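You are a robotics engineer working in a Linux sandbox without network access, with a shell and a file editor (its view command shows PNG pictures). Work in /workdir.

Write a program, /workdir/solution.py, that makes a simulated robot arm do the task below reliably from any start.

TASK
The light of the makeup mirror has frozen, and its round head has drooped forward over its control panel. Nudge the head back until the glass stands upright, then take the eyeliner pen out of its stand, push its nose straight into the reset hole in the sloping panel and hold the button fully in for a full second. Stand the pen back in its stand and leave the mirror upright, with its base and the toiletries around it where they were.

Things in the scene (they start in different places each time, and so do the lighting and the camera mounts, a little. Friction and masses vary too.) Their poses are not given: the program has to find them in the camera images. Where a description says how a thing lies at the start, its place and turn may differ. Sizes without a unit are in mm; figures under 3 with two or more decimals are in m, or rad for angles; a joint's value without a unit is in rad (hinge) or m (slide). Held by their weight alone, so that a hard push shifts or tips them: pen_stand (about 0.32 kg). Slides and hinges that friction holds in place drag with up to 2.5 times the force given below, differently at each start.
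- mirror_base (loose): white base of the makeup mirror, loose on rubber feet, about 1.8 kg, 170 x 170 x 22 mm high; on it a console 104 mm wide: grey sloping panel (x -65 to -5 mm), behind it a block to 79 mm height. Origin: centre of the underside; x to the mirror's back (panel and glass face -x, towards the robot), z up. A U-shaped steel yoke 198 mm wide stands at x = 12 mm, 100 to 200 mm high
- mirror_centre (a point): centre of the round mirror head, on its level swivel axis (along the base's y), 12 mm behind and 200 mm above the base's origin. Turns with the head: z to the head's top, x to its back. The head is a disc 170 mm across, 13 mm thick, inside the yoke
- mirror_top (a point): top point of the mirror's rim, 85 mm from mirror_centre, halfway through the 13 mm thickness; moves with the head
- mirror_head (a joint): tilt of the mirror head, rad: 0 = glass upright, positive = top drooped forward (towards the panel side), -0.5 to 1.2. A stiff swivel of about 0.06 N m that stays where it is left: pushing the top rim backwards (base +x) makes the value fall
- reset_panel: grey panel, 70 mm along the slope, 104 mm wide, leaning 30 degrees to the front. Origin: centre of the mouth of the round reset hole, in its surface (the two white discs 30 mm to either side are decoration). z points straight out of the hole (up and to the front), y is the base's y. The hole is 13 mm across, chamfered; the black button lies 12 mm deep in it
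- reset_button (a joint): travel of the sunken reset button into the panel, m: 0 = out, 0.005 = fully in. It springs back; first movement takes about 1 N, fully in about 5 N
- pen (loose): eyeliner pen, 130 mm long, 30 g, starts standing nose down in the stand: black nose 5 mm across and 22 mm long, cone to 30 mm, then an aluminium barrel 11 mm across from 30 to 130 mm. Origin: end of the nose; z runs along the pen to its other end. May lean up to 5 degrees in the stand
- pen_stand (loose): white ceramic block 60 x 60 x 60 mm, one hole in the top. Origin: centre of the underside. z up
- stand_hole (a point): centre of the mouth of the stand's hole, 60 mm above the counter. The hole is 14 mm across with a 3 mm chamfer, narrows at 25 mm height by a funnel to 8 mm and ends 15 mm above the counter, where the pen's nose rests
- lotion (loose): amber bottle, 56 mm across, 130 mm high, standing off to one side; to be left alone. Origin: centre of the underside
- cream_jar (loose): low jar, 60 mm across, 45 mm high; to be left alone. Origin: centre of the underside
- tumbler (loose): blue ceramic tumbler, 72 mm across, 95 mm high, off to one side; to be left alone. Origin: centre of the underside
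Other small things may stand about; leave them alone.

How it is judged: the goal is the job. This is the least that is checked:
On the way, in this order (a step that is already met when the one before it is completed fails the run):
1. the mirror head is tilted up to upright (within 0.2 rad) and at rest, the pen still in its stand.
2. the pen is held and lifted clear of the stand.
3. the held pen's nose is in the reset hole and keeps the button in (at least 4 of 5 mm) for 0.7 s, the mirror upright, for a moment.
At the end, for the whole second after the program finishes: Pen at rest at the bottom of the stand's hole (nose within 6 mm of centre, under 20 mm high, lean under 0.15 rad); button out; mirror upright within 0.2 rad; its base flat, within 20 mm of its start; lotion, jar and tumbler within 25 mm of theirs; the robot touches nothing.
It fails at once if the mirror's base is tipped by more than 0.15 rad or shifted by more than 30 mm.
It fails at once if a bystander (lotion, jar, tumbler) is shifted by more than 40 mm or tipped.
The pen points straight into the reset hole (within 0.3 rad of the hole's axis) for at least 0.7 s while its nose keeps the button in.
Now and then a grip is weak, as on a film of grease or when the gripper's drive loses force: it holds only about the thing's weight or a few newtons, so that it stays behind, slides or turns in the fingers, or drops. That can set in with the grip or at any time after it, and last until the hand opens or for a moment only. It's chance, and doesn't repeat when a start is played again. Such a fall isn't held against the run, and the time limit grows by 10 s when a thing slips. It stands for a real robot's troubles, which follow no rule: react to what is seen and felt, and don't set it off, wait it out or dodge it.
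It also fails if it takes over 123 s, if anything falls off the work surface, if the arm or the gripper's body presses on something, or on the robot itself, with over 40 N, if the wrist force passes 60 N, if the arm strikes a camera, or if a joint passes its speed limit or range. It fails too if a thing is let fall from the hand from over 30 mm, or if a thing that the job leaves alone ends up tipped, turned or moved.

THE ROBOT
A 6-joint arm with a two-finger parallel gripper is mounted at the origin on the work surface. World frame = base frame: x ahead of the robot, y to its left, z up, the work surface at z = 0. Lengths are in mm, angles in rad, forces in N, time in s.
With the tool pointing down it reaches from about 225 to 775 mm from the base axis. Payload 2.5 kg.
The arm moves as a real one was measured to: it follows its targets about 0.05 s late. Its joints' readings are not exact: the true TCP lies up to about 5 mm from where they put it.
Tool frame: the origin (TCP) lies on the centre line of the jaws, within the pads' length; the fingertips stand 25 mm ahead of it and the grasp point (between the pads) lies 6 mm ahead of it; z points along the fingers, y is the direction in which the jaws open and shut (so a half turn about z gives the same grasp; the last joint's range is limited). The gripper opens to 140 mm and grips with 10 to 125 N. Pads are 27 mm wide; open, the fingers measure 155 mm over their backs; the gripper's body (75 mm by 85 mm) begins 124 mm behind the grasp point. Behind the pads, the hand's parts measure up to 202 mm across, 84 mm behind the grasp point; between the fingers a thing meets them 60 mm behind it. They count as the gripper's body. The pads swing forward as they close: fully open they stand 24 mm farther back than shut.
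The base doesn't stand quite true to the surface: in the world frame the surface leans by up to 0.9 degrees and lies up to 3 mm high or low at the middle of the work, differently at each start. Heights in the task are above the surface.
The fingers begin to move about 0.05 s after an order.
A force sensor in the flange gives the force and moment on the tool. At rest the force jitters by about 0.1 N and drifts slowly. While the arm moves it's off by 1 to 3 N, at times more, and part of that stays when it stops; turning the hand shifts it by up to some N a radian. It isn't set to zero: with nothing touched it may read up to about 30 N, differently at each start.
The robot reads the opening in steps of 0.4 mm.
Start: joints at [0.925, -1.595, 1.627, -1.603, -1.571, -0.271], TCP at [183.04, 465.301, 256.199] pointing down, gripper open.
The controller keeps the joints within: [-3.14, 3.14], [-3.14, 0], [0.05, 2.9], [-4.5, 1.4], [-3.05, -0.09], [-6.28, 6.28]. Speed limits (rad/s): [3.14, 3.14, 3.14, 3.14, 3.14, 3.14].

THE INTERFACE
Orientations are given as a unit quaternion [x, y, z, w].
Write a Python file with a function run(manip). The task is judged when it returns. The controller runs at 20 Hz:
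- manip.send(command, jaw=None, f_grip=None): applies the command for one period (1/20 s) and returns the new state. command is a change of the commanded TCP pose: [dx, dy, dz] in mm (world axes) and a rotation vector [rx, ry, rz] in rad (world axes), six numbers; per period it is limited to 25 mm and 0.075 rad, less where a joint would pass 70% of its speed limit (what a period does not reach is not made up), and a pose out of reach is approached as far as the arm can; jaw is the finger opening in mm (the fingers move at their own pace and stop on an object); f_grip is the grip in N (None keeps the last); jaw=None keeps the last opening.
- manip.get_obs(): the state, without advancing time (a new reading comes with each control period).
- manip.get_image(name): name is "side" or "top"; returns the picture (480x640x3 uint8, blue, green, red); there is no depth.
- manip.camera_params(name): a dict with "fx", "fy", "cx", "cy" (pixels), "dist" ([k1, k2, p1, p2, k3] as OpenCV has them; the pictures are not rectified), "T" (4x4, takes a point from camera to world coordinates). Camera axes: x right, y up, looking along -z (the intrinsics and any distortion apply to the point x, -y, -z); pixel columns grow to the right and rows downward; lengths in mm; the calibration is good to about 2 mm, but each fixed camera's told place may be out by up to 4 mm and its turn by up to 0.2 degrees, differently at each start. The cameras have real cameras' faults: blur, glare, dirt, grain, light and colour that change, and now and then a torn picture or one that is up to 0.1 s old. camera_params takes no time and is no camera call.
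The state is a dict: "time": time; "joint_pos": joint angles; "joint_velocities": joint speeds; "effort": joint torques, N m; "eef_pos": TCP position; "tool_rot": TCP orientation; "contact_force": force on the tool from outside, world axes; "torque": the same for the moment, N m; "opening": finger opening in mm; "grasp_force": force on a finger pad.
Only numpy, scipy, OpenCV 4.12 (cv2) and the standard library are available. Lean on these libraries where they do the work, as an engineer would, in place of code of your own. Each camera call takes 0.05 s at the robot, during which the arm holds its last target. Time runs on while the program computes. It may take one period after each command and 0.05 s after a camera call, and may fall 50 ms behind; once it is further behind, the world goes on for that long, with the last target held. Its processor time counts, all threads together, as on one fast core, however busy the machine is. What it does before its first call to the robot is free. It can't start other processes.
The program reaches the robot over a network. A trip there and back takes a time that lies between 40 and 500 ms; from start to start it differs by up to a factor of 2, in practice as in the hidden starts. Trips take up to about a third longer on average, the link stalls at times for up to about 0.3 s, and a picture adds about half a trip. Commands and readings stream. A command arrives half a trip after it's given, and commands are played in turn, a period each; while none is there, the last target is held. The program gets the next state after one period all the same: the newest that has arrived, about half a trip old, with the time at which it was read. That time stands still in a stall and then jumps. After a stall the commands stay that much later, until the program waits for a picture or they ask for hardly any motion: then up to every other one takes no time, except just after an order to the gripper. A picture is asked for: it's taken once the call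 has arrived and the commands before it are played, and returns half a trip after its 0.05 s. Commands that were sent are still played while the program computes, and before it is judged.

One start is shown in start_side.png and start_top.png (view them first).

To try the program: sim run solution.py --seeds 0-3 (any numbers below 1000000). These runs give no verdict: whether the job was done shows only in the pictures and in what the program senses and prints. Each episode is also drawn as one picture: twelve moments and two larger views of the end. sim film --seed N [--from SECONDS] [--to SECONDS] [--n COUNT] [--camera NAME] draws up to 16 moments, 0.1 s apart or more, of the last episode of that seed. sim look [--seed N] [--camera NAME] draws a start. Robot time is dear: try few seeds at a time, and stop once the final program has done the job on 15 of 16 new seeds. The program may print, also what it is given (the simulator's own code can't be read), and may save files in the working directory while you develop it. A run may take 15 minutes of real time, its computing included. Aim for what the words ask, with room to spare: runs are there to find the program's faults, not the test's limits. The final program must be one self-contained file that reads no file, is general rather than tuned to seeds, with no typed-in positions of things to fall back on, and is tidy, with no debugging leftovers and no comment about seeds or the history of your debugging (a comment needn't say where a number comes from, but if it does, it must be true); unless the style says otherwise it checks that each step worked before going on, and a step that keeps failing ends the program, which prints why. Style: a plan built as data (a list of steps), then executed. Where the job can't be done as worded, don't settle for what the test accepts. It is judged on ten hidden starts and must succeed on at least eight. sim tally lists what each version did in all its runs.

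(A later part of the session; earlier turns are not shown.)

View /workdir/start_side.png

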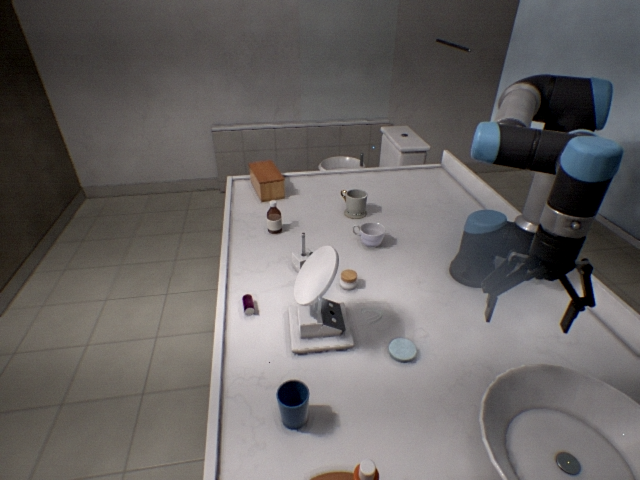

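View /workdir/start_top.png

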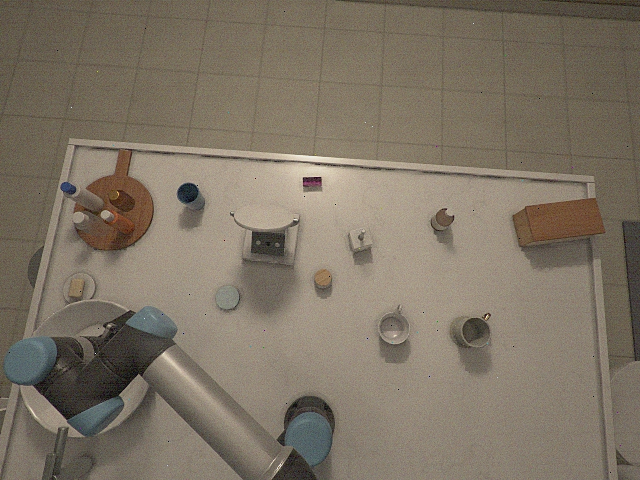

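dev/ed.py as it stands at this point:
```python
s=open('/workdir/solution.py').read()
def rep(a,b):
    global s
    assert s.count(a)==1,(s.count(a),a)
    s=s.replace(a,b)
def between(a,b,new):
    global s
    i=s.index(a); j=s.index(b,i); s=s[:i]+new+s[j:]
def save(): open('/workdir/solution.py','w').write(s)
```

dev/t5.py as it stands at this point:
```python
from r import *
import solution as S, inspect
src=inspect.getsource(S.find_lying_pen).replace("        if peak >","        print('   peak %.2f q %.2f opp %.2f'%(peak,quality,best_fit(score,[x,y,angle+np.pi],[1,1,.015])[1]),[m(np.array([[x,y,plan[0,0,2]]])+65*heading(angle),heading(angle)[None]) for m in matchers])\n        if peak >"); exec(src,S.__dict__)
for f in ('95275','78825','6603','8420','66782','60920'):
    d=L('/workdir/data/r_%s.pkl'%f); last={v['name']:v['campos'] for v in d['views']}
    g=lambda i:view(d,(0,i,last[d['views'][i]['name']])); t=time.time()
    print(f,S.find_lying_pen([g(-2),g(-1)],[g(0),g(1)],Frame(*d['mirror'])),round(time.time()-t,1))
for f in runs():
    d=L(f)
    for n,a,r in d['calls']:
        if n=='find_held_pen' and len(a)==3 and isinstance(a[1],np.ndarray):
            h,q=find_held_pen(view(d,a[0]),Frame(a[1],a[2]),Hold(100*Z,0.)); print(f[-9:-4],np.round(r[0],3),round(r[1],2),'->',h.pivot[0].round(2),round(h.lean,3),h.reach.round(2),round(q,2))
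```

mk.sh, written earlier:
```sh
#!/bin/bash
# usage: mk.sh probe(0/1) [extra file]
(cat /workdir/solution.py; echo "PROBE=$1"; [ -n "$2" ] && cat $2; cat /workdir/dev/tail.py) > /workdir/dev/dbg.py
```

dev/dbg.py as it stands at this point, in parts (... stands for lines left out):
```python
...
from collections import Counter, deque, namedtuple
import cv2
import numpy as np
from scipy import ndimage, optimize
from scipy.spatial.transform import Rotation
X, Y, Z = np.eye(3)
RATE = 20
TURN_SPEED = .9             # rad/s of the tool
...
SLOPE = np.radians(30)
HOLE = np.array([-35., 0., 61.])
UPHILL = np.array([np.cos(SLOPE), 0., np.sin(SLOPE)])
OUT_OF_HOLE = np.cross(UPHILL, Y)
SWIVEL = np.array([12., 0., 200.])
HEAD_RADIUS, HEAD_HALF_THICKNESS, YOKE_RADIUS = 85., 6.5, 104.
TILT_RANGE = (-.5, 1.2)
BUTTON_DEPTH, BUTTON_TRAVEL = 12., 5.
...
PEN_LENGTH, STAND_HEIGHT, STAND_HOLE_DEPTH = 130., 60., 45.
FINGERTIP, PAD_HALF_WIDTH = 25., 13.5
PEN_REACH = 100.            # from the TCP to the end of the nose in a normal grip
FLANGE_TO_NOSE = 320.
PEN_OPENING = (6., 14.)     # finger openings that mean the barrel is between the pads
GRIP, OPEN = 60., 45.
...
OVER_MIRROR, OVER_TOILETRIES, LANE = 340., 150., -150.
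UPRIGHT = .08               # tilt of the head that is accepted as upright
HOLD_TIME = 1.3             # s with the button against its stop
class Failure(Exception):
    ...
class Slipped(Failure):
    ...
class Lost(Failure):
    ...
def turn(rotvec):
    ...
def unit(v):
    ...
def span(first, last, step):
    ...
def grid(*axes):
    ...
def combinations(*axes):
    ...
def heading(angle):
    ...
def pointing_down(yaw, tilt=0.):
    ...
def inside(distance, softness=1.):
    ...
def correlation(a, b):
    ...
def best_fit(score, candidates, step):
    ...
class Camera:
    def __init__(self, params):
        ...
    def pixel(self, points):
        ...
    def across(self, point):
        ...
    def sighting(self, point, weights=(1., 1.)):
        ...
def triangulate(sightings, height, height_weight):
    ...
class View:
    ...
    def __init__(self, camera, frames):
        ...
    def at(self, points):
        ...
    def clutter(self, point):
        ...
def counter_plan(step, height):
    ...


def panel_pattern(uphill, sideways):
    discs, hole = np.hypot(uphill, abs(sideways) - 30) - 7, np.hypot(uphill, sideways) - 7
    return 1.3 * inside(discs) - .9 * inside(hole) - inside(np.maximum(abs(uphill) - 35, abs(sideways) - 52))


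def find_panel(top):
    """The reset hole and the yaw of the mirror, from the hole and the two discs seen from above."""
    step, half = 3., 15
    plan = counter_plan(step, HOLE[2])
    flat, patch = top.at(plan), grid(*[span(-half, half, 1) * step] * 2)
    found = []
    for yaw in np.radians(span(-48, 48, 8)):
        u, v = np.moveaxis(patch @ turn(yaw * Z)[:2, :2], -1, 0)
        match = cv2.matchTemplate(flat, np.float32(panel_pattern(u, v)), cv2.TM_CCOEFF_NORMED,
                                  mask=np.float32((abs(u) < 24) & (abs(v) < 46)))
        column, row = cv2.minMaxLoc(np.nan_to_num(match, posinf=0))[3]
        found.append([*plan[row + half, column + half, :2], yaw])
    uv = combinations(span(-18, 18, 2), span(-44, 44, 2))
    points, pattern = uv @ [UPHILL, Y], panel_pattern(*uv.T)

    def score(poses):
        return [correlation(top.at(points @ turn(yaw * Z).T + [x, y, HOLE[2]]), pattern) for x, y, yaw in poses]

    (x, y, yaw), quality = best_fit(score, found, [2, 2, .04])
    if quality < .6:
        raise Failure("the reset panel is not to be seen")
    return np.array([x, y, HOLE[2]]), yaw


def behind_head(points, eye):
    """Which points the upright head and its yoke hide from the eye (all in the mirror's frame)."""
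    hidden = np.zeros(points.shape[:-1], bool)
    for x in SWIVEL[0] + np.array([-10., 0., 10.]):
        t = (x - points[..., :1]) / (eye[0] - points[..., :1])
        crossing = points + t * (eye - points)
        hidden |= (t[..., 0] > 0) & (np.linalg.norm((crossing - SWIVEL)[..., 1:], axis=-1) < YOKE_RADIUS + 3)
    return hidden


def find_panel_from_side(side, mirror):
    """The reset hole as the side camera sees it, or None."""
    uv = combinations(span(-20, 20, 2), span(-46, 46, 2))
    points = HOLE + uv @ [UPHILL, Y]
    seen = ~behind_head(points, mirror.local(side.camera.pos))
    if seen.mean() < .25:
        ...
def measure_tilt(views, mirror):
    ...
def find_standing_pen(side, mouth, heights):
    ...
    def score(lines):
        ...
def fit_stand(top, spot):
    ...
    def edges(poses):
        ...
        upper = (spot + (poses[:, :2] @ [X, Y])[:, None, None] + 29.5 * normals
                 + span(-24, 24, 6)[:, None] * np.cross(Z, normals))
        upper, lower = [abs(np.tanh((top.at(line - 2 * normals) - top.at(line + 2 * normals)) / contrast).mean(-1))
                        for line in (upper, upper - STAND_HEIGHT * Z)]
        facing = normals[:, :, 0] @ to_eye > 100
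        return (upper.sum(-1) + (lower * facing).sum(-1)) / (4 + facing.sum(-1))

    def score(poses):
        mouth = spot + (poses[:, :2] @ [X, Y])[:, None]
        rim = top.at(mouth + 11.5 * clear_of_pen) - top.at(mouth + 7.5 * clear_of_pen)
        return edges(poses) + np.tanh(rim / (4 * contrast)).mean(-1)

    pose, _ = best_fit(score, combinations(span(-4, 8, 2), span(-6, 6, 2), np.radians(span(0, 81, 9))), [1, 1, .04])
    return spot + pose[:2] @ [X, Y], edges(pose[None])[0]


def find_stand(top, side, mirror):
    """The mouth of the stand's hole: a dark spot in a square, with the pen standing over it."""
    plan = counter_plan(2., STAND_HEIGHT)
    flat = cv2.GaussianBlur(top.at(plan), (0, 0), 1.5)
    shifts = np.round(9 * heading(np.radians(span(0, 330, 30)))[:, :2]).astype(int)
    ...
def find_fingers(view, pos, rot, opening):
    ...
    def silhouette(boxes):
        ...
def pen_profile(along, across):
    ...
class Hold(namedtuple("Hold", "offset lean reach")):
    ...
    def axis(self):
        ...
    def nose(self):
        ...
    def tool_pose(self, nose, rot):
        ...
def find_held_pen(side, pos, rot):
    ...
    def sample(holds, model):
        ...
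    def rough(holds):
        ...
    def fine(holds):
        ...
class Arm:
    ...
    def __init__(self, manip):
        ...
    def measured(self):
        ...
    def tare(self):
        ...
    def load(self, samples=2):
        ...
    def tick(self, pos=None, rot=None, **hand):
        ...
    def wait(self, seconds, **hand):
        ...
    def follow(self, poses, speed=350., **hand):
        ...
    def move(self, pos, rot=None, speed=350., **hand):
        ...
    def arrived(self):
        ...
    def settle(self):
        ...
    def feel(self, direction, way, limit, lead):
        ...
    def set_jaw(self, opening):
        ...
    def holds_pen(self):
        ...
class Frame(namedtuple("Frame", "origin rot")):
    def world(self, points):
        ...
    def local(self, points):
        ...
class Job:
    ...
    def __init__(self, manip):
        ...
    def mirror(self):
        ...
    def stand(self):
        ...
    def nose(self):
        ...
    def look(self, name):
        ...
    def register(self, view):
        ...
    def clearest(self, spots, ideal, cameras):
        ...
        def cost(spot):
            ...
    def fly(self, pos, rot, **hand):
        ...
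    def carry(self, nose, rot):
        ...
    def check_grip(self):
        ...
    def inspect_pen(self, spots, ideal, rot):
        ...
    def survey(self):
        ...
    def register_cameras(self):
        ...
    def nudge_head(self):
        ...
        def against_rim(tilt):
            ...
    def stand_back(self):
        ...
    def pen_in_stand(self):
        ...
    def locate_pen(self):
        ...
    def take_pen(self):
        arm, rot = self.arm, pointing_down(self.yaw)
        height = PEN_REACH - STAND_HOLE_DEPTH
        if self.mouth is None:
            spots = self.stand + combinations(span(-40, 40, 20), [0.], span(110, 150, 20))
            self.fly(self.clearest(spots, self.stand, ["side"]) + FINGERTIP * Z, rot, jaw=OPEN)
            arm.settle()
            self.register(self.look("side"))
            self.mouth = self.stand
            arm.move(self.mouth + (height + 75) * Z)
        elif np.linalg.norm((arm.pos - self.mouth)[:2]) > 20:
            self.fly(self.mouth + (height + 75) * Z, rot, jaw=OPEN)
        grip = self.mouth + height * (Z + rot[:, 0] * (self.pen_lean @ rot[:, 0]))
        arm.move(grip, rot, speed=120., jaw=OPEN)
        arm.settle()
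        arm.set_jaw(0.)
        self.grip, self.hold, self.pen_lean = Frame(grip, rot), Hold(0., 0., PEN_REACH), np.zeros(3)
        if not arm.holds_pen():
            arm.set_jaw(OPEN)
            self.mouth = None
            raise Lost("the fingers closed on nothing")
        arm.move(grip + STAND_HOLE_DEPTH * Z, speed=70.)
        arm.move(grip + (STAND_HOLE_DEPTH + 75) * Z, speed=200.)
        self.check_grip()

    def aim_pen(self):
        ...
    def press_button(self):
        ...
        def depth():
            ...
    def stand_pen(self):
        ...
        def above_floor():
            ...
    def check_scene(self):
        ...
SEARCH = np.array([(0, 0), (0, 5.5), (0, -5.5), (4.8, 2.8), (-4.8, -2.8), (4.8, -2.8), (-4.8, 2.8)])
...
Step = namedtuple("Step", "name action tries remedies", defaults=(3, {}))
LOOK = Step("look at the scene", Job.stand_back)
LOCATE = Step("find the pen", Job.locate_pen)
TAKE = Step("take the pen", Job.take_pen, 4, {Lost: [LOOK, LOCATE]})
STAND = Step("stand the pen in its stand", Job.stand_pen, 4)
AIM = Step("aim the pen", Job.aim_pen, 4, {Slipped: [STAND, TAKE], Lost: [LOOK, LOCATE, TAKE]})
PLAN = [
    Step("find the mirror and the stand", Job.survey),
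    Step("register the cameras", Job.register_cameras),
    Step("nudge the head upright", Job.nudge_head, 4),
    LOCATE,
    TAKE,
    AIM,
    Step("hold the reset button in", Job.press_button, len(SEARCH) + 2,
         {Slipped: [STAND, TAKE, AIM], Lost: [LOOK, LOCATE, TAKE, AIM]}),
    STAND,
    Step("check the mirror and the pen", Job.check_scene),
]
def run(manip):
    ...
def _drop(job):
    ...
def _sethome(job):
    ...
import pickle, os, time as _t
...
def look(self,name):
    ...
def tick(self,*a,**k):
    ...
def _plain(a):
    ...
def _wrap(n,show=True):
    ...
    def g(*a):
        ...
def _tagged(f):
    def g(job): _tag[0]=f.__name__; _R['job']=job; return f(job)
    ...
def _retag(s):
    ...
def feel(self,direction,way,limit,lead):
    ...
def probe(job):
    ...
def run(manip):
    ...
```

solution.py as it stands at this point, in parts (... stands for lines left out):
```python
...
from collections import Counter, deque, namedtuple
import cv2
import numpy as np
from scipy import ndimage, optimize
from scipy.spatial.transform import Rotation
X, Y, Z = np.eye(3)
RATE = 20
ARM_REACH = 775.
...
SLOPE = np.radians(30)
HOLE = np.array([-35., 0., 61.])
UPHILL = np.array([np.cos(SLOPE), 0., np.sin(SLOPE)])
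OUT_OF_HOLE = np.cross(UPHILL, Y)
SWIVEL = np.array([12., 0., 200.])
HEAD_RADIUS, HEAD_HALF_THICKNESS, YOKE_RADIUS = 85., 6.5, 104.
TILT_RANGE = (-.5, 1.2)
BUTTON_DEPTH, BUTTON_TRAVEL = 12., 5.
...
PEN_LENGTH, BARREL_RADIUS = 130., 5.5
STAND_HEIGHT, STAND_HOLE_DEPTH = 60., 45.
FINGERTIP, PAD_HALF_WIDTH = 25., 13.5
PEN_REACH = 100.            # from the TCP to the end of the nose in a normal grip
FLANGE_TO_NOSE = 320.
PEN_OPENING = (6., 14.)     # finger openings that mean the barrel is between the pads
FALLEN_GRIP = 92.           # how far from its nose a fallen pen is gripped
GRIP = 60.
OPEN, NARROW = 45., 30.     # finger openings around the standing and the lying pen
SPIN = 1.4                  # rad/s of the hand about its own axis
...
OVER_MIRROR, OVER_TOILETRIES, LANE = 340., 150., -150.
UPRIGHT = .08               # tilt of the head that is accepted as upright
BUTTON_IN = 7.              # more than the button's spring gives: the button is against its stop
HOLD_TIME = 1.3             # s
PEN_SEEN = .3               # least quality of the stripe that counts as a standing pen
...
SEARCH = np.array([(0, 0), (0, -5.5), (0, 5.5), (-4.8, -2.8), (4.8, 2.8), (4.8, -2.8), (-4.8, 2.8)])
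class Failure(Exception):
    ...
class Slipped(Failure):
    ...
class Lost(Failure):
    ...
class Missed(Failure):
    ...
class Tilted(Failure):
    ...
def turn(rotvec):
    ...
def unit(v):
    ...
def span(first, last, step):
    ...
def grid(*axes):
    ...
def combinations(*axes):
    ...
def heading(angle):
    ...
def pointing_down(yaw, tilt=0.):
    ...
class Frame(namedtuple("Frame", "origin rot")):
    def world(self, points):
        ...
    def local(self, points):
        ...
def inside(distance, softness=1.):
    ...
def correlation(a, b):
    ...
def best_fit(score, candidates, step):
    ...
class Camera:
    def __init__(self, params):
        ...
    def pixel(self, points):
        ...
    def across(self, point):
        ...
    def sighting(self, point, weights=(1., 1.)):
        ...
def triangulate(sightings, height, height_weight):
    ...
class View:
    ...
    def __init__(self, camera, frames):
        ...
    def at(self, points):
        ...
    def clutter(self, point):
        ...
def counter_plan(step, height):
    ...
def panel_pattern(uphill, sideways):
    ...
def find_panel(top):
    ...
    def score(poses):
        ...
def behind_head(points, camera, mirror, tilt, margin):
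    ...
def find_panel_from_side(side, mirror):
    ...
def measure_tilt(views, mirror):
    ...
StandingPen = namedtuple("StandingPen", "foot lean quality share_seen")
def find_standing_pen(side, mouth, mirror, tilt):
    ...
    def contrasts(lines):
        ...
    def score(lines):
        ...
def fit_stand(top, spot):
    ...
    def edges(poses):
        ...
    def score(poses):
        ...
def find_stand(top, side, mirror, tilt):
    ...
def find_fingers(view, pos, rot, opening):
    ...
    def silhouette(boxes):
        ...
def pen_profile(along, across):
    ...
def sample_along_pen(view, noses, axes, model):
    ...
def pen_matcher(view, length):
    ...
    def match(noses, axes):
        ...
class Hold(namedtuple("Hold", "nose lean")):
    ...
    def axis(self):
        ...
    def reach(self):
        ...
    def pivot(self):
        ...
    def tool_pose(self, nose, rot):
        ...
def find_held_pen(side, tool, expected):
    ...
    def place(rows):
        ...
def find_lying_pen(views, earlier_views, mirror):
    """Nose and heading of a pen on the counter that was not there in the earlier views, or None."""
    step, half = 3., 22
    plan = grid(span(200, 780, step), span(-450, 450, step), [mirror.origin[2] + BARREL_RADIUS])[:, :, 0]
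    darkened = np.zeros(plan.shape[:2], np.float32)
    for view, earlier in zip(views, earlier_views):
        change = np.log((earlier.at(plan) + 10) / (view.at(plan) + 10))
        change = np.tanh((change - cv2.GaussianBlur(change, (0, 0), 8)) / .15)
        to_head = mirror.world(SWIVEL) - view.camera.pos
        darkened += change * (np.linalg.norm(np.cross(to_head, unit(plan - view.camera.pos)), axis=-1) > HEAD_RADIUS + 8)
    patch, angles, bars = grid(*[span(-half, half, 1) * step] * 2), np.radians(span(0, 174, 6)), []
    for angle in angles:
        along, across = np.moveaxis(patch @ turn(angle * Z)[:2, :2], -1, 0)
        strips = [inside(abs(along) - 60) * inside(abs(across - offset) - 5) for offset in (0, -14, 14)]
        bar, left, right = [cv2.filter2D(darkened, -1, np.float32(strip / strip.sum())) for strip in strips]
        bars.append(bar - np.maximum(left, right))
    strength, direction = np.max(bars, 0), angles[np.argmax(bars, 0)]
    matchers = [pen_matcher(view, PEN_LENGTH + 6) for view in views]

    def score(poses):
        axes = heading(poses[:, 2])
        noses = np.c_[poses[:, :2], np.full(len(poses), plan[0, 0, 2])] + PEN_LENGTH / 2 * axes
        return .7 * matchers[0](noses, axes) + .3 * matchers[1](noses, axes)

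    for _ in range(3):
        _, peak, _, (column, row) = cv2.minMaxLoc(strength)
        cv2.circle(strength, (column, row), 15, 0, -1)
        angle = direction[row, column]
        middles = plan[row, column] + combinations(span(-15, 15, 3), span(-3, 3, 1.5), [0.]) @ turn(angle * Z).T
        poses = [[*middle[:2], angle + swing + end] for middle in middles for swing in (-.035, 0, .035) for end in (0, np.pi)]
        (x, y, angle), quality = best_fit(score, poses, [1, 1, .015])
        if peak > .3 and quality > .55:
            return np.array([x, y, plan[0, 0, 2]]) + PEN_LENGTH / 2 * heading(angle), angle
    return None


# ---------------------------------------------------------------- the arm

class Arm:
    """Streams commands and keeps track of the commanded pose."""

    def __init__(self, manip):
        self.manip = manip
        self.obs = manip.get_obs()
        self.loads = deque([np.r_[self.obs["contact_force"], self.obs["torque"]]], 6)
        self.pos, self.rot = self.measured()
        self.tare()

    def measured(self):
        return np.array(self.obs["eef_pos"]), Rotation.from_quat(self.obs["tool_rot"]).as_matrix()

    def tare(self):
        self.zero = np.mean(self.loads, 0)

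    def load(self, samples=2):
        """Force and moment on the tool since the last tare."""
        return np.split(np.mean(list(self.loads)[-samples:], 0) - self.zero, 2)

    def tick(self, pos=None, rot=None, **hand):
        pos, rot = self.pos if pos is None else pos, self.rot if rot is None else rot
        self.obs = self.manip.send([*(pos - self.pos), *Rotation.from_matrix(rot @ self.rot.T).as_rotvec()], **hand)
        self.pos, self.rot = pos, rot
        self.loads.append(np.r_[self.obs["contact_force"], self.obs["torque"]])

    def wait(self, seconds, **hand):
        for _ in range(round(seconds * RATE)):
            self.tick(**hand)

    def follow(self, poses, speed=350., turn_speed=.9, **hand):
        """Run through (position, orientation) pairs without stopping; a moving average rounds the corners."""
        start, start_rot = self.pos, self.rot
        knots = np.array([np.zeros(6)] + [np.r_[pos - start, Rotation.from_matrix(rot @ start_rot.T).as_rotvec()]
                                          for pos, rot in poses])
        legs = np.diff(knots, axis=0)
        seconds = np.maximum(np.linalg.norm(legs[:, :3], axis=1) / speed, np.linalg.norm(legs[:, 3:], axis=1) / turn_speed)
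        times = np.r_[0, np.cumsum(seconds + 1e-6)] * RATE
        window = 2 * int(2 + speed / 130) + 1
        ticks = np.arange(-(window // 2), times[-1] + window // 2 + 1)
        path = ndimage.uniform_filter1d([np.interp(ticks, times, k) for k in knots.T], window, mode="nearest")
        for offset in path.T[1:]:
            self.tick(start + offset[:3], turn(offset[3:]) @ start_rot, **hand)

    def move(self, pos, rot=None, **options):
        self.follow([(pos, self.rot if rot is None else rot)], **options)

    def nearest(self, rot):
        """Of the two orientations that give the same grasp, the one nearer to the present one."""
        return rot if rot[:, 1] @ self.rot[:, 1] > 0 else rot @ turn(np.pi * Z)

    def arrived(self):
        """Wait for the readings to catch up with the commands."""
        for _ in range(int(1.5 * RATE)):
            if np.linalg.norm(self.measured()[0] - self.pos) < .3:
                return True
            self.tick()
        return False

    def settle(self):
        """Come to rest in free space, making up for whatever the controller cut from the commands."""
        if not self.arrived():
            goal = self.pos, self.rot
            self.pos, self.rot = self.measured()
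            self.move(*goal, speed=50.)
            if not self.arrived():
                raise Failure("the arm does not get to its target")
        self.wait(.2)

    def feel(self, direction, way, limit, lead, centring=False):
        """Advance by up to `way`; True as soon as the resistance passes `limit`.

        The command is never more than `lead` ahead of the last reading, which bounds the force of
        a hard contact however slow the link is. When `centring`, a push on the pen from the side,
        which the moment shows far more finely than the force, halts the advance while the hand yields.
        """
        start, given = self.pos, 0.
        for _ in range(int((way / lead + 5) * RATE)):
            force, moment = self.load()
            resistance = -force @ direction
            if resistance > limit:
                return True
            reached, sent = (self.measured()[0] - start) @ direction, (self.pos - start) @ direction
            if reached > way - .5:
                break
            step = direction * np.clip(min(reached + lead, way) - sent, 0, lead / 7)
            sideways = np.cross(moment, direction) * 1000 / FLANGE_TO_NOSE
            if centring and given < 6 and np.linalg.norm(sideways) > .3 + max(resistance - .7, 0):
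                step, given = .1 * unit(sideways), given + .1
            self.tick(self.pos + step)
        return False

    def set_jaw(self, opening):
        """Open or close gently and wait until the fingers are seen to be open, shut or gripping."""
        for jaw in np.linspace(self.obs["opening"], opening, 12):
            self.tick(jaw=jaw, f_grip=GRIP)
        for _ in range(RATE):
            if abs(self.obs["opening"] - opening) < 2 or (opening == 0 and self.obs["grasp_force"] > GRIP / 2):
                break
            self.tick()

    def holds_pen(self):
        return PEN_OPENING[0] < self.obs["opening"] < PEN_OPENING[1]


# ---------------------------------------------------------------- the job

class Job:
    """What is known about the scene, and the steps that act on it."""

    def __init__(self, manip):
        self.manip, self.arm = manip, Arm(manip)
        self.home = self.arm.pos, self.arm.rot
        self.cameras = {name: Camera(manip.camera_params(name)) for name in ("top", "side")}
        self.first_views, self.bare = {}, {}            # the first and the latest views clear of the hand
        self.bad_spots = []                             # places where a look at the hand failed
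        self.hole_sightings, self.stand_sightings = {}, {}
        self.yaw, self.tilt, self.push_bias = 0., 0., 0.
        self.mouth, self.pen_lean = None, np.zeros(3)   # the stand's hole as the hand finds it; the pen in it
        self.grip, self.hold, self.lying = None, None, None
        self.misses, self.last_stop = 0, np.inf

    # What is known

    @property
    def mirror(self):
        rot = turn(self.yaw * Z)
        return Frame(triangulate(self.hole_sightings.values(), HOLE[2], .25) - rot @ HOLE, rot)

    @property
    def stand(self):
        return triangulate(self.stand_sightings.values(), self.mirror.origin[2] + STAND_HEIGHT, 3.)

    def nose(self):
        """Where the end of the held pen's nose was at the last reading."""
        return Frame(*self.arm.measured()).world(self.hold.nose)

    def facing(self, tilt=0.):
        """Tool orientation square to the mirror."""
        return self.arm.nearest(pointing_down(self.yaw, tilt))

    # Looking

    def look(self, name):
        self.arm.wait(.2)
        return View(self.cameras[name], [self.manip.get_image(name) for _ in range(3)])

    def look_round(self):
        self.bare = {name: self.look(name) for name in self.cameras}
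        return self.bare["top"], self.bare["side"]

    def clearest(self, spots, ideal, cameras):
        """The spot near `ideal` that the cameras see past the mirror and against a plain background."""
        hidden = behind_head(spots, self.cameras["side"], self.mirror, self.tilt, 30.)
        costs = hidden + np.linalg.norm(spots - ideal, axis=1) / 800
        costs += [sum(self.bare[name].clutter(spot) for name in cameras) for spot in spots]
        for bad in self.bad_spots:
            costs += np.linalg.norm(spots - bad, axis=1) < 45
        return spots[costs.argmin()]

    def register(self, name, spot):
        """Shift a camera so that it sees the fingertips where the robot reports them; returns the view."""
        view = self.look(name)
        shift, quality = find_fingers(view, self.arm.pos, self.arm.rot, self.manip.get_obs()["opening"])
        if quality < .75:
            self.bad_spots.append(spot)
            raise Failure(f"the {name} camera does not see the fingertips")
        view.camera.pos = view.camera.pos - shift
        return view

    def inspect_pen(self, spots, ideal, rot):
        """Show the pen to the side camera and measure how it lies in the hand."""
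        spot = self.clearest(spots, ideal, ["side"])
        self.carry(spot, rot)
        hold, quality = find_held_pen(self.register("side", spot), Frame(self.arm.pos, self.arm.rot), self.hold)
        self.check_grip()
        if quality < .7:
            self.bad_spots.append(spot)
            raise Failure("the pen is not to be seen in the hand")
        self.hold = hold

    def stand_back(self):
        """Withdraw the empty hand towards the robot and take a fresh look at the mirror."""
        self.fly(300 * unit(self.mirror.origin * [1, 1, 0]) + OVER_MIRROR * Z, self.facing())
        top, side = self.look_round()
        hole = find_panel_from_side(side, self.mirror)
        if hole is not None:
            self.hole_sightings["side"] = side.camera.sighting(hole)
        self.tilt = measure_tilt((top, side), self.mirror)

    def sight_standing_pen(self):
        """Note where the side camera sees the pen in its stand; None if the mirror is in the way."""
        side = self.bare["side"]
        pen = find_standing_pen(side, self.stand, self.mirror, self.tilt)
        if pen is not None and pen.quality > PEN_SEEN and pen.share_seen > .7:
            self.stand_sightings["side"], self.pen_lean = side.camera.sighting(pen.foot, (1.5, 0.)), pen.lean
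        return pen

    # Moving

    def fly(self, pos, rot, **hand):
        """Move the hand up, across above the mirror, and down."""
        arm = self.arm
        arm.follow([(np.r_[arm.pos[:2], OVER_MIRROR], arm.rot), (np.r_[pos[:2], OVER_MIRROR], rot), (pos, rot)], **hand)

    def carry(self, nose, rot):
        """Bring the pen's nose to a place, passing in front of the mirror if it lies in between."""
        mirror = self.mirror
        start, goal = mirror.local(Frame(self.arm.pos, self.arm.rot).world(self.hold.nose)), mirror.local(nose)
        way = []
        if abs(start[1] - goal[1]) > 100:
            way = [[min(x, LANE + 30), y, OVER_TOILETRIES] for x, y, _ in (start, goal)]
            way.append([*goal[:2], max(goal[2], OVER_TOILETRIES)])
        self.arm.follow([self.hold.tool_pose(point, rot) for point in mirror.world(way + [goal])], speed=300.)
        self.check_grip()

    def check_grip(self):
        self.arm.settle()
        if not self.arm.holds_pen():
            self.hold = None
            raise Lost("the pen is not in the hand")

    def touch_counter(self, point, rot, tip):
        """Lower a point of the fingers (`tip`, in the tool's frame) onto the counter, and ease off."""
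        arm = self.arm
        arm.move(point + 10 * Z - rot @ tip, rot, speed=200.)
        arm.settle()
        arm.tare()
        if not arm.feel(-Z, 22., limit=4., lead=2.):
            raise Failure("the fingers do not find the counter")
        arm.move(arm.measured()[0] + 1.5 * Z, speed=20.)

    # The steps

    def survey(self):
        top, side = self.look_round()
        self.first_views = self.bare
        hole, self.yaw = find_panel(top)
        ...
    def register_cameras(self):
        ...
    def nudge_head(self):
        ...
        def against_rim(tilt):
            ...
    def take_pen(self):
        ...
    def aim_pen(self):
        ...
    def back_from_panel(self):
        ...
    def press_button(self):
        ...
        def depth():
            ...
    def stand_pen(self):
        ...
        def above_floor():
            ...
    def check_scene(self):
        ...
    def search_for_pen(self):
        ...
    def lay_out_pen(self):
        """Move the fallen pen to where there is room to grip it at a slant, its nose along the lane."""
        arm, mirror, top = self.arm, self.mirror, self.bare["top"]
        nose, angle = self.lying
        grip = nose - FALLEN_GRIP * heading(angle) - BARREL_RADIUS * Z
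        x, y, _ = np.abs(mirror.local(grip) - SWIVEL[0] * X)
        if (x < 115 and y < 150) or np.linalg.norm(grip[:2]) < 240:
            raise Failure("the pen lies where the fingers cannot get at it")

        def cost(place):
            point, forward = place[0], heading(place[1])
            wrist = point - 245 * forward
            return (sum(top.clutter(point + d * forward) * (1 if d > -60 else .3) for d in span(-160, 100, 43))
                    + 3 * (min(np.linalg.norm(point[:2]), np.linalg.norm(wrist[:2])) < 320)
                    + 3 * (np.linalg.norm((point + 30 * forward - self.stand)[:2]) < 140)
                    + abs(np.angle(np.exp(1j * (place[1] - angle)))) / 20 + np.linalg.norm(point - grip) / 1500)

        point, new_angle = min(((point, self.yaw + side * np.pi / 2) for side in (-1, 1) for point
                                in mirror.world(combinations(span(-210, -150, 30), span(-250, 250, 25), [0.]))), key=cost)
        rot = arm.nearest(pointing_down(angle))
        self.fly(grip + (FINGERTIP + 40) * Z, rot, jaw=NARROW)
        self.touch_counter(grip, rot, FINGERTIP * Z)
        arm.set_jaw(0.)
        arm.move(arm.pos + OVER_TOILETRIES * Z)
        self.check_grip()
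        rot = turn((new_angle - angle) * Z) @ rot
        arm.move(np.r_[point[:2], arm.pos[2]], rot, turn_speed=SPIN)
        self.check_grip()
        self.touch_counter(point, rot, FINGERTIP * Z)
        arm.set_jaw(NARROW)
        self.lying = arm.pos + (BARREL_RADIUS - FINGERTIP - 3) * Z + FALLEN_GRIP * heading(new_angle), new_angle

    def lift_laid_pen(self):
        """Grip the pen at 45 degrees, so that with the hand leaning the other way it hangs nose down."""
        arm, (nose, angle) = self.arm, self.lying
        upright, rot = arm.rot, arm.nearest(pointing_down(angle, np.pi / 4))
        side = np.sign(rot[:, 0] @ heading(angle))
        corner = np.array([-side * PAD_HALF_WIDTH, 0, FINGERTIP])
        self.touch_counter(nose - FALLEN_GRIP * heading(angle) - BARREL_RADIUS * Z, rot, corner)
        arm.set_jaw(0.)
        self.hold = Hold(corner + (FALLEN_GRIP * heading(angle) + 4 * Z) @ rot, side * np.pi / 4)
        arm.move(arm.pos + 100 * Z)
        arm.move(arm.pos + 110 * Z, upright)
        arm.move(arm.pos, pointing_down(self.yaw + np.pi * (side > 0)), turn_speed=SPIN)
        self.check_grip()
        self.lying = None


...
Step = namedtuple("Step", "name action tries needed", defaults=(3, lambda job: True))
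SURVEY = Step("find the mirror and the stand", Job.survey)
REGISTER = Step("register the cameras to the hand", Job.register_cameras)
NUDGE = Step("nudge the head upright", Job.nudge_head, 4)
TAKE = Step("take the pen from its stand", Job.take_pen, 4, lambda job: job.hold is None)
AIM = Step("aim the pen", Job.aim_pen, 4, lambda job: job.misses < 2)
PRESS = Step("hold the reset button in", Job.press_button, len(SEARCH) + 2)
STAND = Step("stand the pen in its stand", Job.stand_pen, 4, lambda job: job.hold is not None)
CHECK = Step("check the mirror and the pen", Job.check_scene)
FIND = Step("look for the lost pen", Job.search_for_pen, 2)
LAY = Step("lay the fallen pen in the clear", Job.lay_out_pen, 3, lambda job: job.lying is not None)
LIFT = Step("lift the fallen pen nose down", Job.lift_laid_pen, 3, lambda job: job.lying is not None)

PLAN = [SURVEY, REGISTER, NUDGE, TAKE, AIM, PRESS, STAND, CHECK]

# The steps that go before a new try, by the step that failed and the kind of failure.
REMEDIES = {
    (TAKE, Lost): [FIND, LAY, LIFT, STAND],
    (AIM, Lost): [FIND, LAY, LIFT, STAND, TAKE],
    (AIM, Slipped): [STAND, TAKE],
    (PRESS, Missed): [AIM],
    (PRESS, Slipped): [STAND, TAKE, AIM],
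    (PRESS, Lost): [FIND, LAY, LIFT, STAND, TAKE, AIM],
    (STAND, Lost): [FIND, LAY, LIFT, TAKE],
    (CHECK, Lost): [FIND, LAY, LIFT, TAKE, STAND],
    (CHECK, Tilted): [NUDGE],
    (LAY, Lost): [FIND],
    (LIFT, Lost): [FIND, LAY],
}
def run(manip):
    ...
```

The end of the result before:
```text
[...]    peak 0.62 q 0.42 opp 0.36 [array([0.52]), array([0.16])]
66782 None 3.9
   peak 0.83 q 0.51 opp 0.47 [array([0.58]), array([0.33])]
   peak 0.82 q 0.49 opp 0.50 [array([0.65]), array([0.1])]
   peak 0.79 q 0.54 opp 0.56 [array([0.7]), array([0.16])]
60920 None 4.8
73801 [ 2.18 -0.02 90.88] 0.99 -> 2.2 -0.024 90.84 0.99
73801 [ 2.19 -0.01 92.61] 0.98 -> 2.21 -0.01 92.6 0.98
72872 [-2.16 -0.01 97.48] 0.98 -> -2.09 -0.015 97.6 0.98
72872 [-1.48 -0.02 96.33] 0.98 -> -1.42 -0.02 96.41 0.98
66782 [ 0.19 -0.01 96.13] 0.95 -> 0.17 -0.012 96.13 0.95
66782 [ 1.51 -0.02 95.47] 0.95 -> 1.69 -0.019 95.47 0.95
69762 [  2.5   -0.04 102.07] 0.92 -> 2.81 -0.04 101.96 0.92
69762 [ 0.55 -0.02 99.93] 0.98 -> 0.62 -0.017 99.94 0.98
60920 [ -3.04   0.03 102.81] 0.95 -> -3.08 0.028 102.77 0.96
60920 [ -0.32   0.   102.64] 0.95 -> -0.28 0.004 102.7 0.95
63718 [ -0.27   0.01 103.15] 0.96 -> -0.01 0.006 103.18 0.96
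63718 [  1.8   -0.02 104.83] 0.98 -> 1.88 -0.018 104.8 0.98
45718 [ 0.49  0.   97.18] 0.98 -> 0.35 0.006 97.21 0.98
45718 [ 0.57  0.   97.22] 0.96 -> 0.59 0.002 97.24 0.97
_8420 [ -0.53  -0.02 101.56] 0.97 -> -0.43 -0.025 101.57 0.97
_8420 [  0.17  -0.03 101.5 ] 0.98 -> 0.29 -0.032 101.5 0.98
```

```bash
cd /workdir/dev; python3 - <<'E'
from ed import *
rep('''    def score(poses):
        axes = heading(poses[:, 2])
        noses = np.c_[poses[:, :2], np.full(len(poses), plan[0, 0, 2])] + PEN_LENGTH / 2 * axes
        return .7 * matchers[0](noses, axes) + .3 * matchers[1](noses, axes)
''','''    def score(poses):
        """The match in the top view, helped by the side view and by a thin dark line where the nose should be."""
        axes = heading(poses[:, 2])
        noses = np.c_[poses[:, :2], np.full(len(poses), plan[0, 0, 2])] + PEN_LENGTH / 2 * axes
        grey = sample_along_pen(views[0], noses, axes, combinations([-7, 0, 7], span(3, 18, 3))[:, ::-1])
        left, middle, right = grey.reshape(len(poses), 3, -1).mean(-1).T
        thin = np.tanh((np.minimum(left, right) - middle) / 15)
        return .55 * matchers[0](noses, axes) + .2 * matchers[1](noses, axes) + .25 * thin
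''')
rep("peak > .3 and quality > .55","peak > .3 and quality > .5")
save()
E
cd ..; python3 dev/t5.py | head -20
cat > dev/drop1.py <<'E'
# forced drop part-way through the first carry
_carry=Job.carry; _dropped=[]
def carry(self,nose,rot):
    if not _dropped:
        _dropped.append(1); a=self.arm; m=self.mirror; rs=np.random.RandomState(int(abs(m.origin[1])*10)); y=m.local(a.pos)[1]*rs.uniform(.3,.9)
        a.move(*self.hold.tool_pose(m.world([-120,y,110]),pointing_down(self.yaw,rs.uniform(0,.5)))); a.wait(.5,jaw=20.); a.wait(.1,jaw=0.)
    _carry(self,nose,rot)
Job.carry=carry
E
dev/mk.sh 0 dev/drop1.py; sim run dev/dbg.py --seeds 10-11 | grep -v -e 'find_panel '
```

```text
   peak 1.15 q 0.80 opp 0.70 [array([0.77]), array([0.64])]
95275 (array([471.85, -82.59,   5.37]), 0.08575111248960492) 3.2
   peak 1.11 q 0.77 opp 0.30 [array([0.71]), array([0.66])]
78825 (array([447.58,  66.94,   8.17]), 6.179558962621577) 3.2
   peak 1.29 q 0.82 opp 0.68 [array([0.73]), array([0.83])]
6603 (array([445.19,  44.17,   7.35]), 6.014624361595428) 3.0
   peak 1.29 q 0.41 opp 0.39 [array([0.51]), array([0.52])]
   peak 1.12 q 0.50 opp 0.33 [array([0.43]), array([0.38])]
8420 (array([765.03,  83.79,   8.79]), 1.5788923943235624) 3.6
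   peak 0.73 q 0.49 opp 0.29 [array([0.41]), array([0.34])]
   peak 0.65 q 0.47 opp 0.34 [array([0.4]), array([0.16])]
   peak 0.62 q 0.44 opp 0.40 [array([0.35]), array([0.26])]
66782 None 4.4
   peak 0.83 q 0.51 opp 0.39 [array([0.46]), array([0.3])]
60920 (array([ 308.97, -248.77,    8.81]), 5.393327763963044) 2.3
73801 [ 2.18 -0.02 90.88] 0.99 -> 2.2 -0.024 90.84 0.99
73801 [ 2.19 -0.01 92.61] 0.98 -> 2.21 -0.01 92.6 0.98
72872 [-2.16 -0.01 97.48] 0.98 -> -2.09 -0.015 97.6 0.98
72872 [-1.48 -0.02 96.33] 0.98 -> -1.42 -0.02 96.41 0.98
66782 [ 0.19 -0.01 96.13] 0.95 -> 0.17 -0.012 96.13 0.95
seed 10: stopped at 43.03 s: the force at the wrist passed 60 N (43.03 s, 2.17 s of it while the program computed)
  peaks (forces smoothed over 0.04 s; joint_speed as a share of its limit): {'wrist_N': 61.83, 'joint_speed': 0.5}
  printed:
             measure_tilt 0.5
             find_stand [ 576.14 -147.29   60.  ]
      1.3 s  find the mirror and the stand: done
             find_fingers [1.45 2.1  0.35] 0.966
             find_fingers [-0.74  2.57 -3.03] 0.957
      8.7 s  register the cameras to the hand: done
             find_panel_from_side [575.55 111.78  61.27]
             measure_tilt -0.01
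     17.9 s  nudge the head upright: done
             find_standing_pen None
             find_fingers [ 3.5   0.09 -0.75] 0.987
     27.1 s  take the pen from its stand: done
     30.1 s  aim the pen: the pen is not in the hand
             find_lying_pen [445.23  44.02   7.55] 6.012
     35.3 s  look for the lost pen: done
             feel True way 22.0 got 8.7 F(tool) [  6.19  -1.33 -17.8 ] side [0. 0. 0.]
seed 11: stopped at 48.68 s: the force at the wrist passed 60 N (48.68 s, 1.49 s of it while the program computed)
  peaks (forces smoothed over 0.04 s; joint_speed as a share of its limit): {'wrist_N': 60.09, 'joint_speed': 0.53}
  printed:
             measure_tilt 0.63
             find_stand [ 548.7  -185.15   60.  ]
      1.8 s  find the mirror and the stand: done
             find_fingers [-3.1   2.7  -0.14] 0.958
             find_fingers [ 2.54 -1.8   1.13] 0.981
      9.4 s  register the cameras to the hand: done
             find_panel_from_side [537.76 134.02  58.16]
             measure_tilt 0.02
     19.6 s  nudge the head upright: done
             find_standing_pen None
             find_fingers [ 4.19 -0.88  0.36] 0.97
     30.0 s  take the pen from its stand: done
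     33.8 s  aim the pen: the pen is not in the hand
             find_lying_pen [ 324.28 -132.16    1.59] 4.91
     39.5 s  look for the lost pen: done
             feel True way 22.0 got 10.2 F(tool) [ 2.7  -2.36 -9.09] side [0. 0. 0.]
seed 10 drawn, picture: /workdir/pics/film_27_10.png
seed 11 drawn, picture: /workdir/pics/film_27_11.png
2 run
```

```bash
cd /workdir/dev; python3 - <<'E'
from ed import *
rep("peak > .3 and quality > .5","peak > .3 and quality > .58")
between("    def touch_counter","    # The steps",'''    def touch_counter(self, point, rot, tip, doubt):
        """Lower `tip`, a point in the tool's frame, to the counter within `doubt` of `point`, and ease off."""
        arm = self.arm
        arm.move(point + doubt * Z - rot @ tip, rot, speed=200.)
        arm.settle()
        arm.tare()
        if not arm.feel(-Z, 2 * doubt + 4, limit=3., lead=.8):
            raise Failure("the fingers do not find the counter")
        arm.move(arm.measured()[0] + 2 * Z, speed=40.)

''')
rep("self.touch_counter(grip, rot, FINGERTIP * Z)","self.touch_counter(grip, rot, FINGERTIP * Z, 8.)")
rep("self.touch_counter(point, rot, FINGERTIP * Z)","self.touch_counter(np.r_[point[:2], tips], rot, FINGERTIP * Z, 5.)")
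rep("""        arm.set_jaw(0.)
        arm.move(arm.pos + OVER_TOILETRIES""","""        arm.set_jaw(0.)
        tips = arm.pos[2] - FINGERTIP
        arm.move(arm.pos + OVER_TOILETRIES""")
rep("rot, corner)","rot, corner, 6.)")
save()
E
cd ..; cat >> dev/drop1.py <<'E'
_tc=Job.touch_counter
def touch_counter(self,*a):
    _tc(self,*a); self.arm.wait(.5); z=self.arm.zero[2]; print('   touch',[(round(l[3]['eef_pos'][2],1),round(l[3]['contact_force'][2]-z)) for l in _R['log'][-26::2]])
Job.touch_counter=touch_counter
_sj=Arm.set_jaw
def set_jaw(self,o):
    self.tare(); _sj(self,o); print('   jaw',[(round(l[3]['opening']),round(l[3]['contact_force'][2]-self.zero[2])) for l in _R['log'][-14::2]])
Arm.set_jaw=set_jaw
E
dev/mk.sh 0 dev/drop1.py; sim run dev/dbg.py --seeds 10 | grep -v -e 'find_panel ' | tail -n +12
```

```text
     17.3 s  nudge the head upright: done
             find_standing_pen None
             find_fingers [ 3.07 -0.23 -0.3 ] 0.981
       jaw [(45, -1), (45, 0), (45, 0), (37, 0), (29, 0), (21, 0), (13, 0)]
     26.1 s  take the pen from its stand: done
     29.1 s  aim the pen: the pen is not in the hand
       jaw [(0, 0), (0, 0), (8, 0), (16, 0), (24, 0), (32, 0), (41, 0)]
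             find_lying_pen [444.9   44.8    6.82] 6.104
     34.3 s  look for the lost pen: done
             feel True way 20.0 got 5.8 F(tool) [ 2.73  0.12 -6.46] side [0. 0. 0.]
       touch [(29.4, 0), (29.2, 0), (28.9, 0), (28.7, 0), (28.5, 4), (28.4, 11), (28.4, 19), (28.3, 21), (28.8, 0), (29.8, 0), (30.5, 0), (30.5, 0), (30.5, 0)]
       jaw [(30, 0), (30, 0), (30, 0), (25, 0), (19, 0), (14, 0), (9, 3)]
             feel True way 14.0 got 4.4 F(tool) [-0.17 -0.7  -4.03] side [0. 0. 0.]
       touch [(31.9, 0), (31.7, 0), (31.5, 1), (31.3, 2), (31.1, 3), (31.0, 4), (30.9, 7), (30.9, 8), (31.4, 2), (32.3, 0), (33.0, 0), (33.1, 0), (33.0, 0)]
       jaw [(6, 0), (7, 0), (11, 0), (15, 0), (19, 0), (23, 0), (28, 0)]
     53.5 s  lay the fallen pen in the clear: done
             feel True way 16.0 got 6.2 F(tool) [-2.32 -0.58 -2.82] side [0. 0. 0.]
       touch [(32.9, 0), (32.7, 0), (32.5, 1), (32.3, 1), (32.1, 3), (32.1, 4), (31.9, 5), (31.8, 8), (32.2, 2), (33.0, 0), (33.9, 0), (34.1, 0), (34.1, 0)]
       jaw [(30, 0), (30, 0), (30, 0), (25, 0), (19, 0), (14, 0), (9, 1)]
     69.0 s  lift the fallen pen nose down: the arm does not get to its target
seed 10 drawn, picture: /workdir/pics/film_28_10.png
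1 run
```

View /workdir/pics/film_28_10.png

```bash
cd /workdir; sim tally | tail -5; sim film --seed 10 --from 54 --to 72 --n 16 --camera side
```

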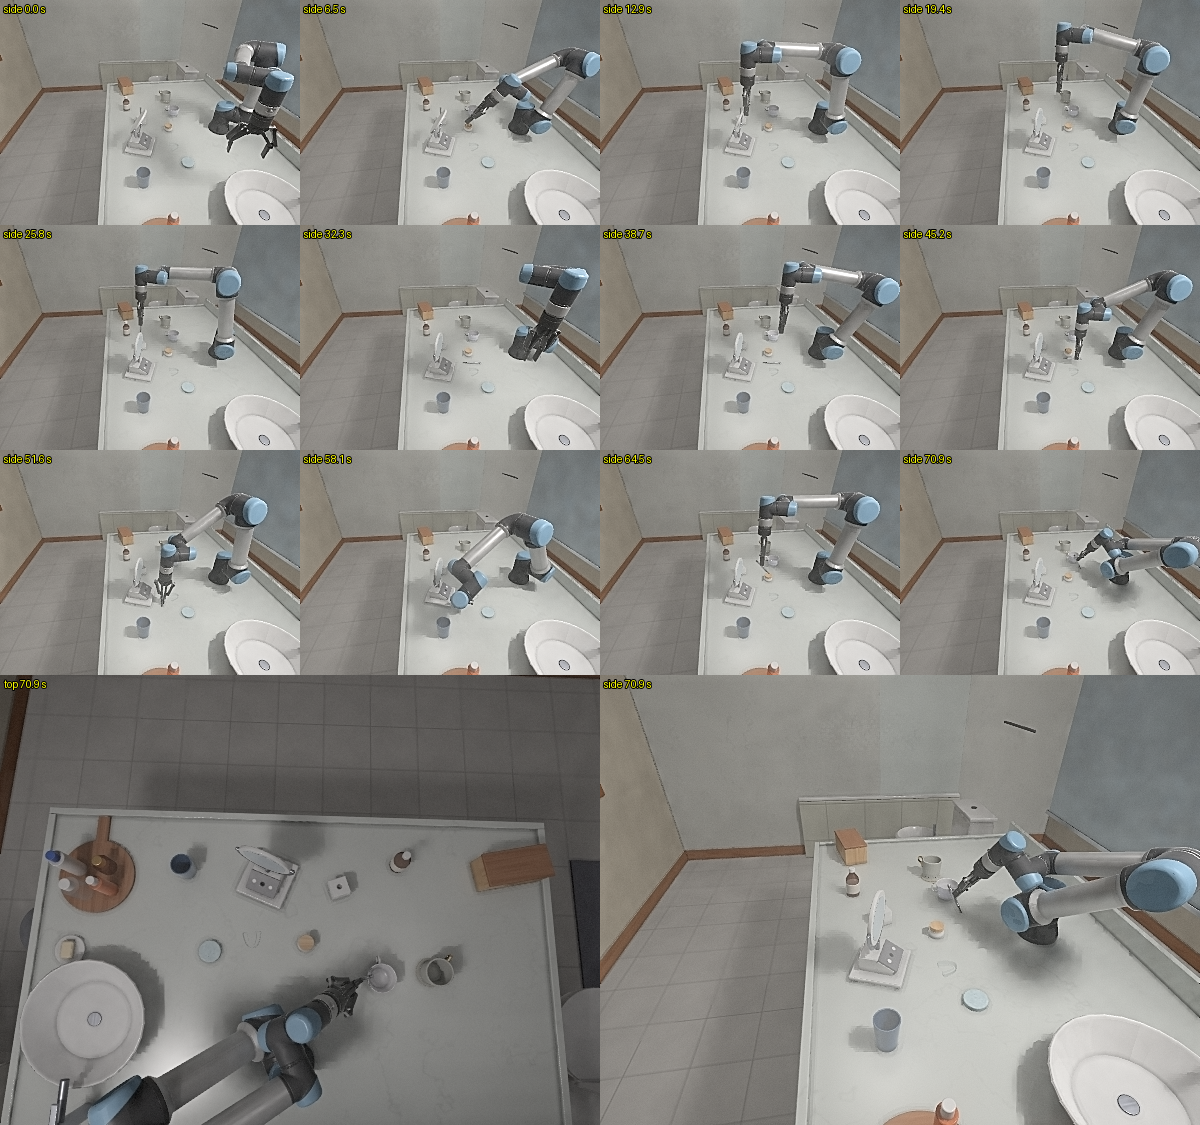

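```text
version 6, dev/dbg.py: 1 runs, on seeds 6; peak wrist force 12 N, highest fall 0 mm, largest shift of a thing to be left alone 0 mm
version 7, dev/dbg.py: 3 runs, on seeds 8-10; peak wrist force 7 N, highest fall 86 mm, largest shift of a thing to be left alone 1 mm
version 8, dev/dbg.py: 2 runs, on seeds 10-11; peak wrist force 62 N, highest fall 115 mm, largest shift of a thing to be left alone 2 mm
version 9, dev/dbg.py: 1 runs, on seeds 10; peak wrist force 24 N, highest fall 66 mm, largest shift of a thing to be left alone 53 mm
The program as it stands hasn't run.
picture: /workdir/pics/part_0_10.png
```

View /workdir/pics/part_0_10.png

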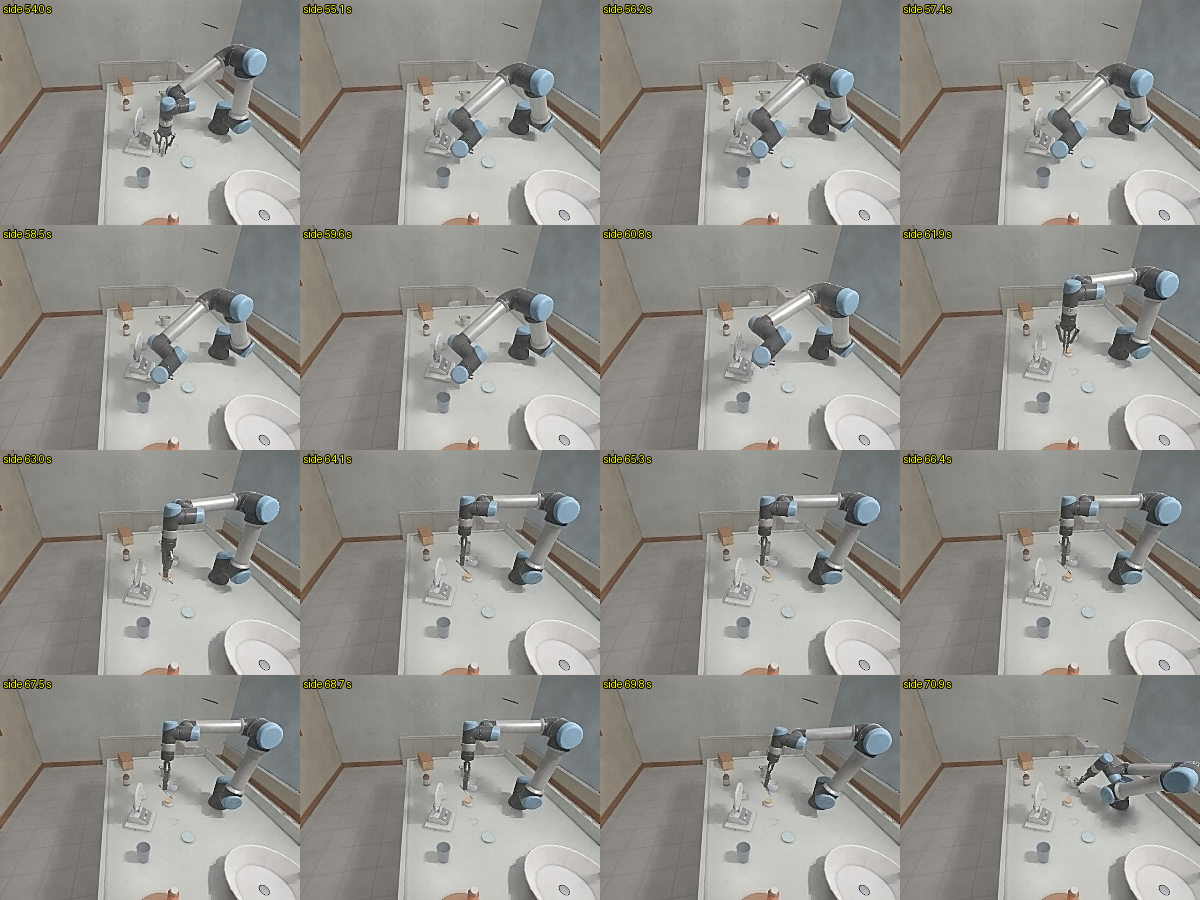

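```bash
cd /workdir; sim film --seed 10 --from 60 --to 69 --n 12 --camera top
```

```bash
cd /workdir; ls -t pics | head -2; ls -t /tmp/bash_jobs.*/ | head -3
```

```text
picture: /workdir/pics/part_1_10.png
```

```text
part_1_10.png
part_0_10.png
e9de7c086976
```

View /workdir/pics/part_1_10.png

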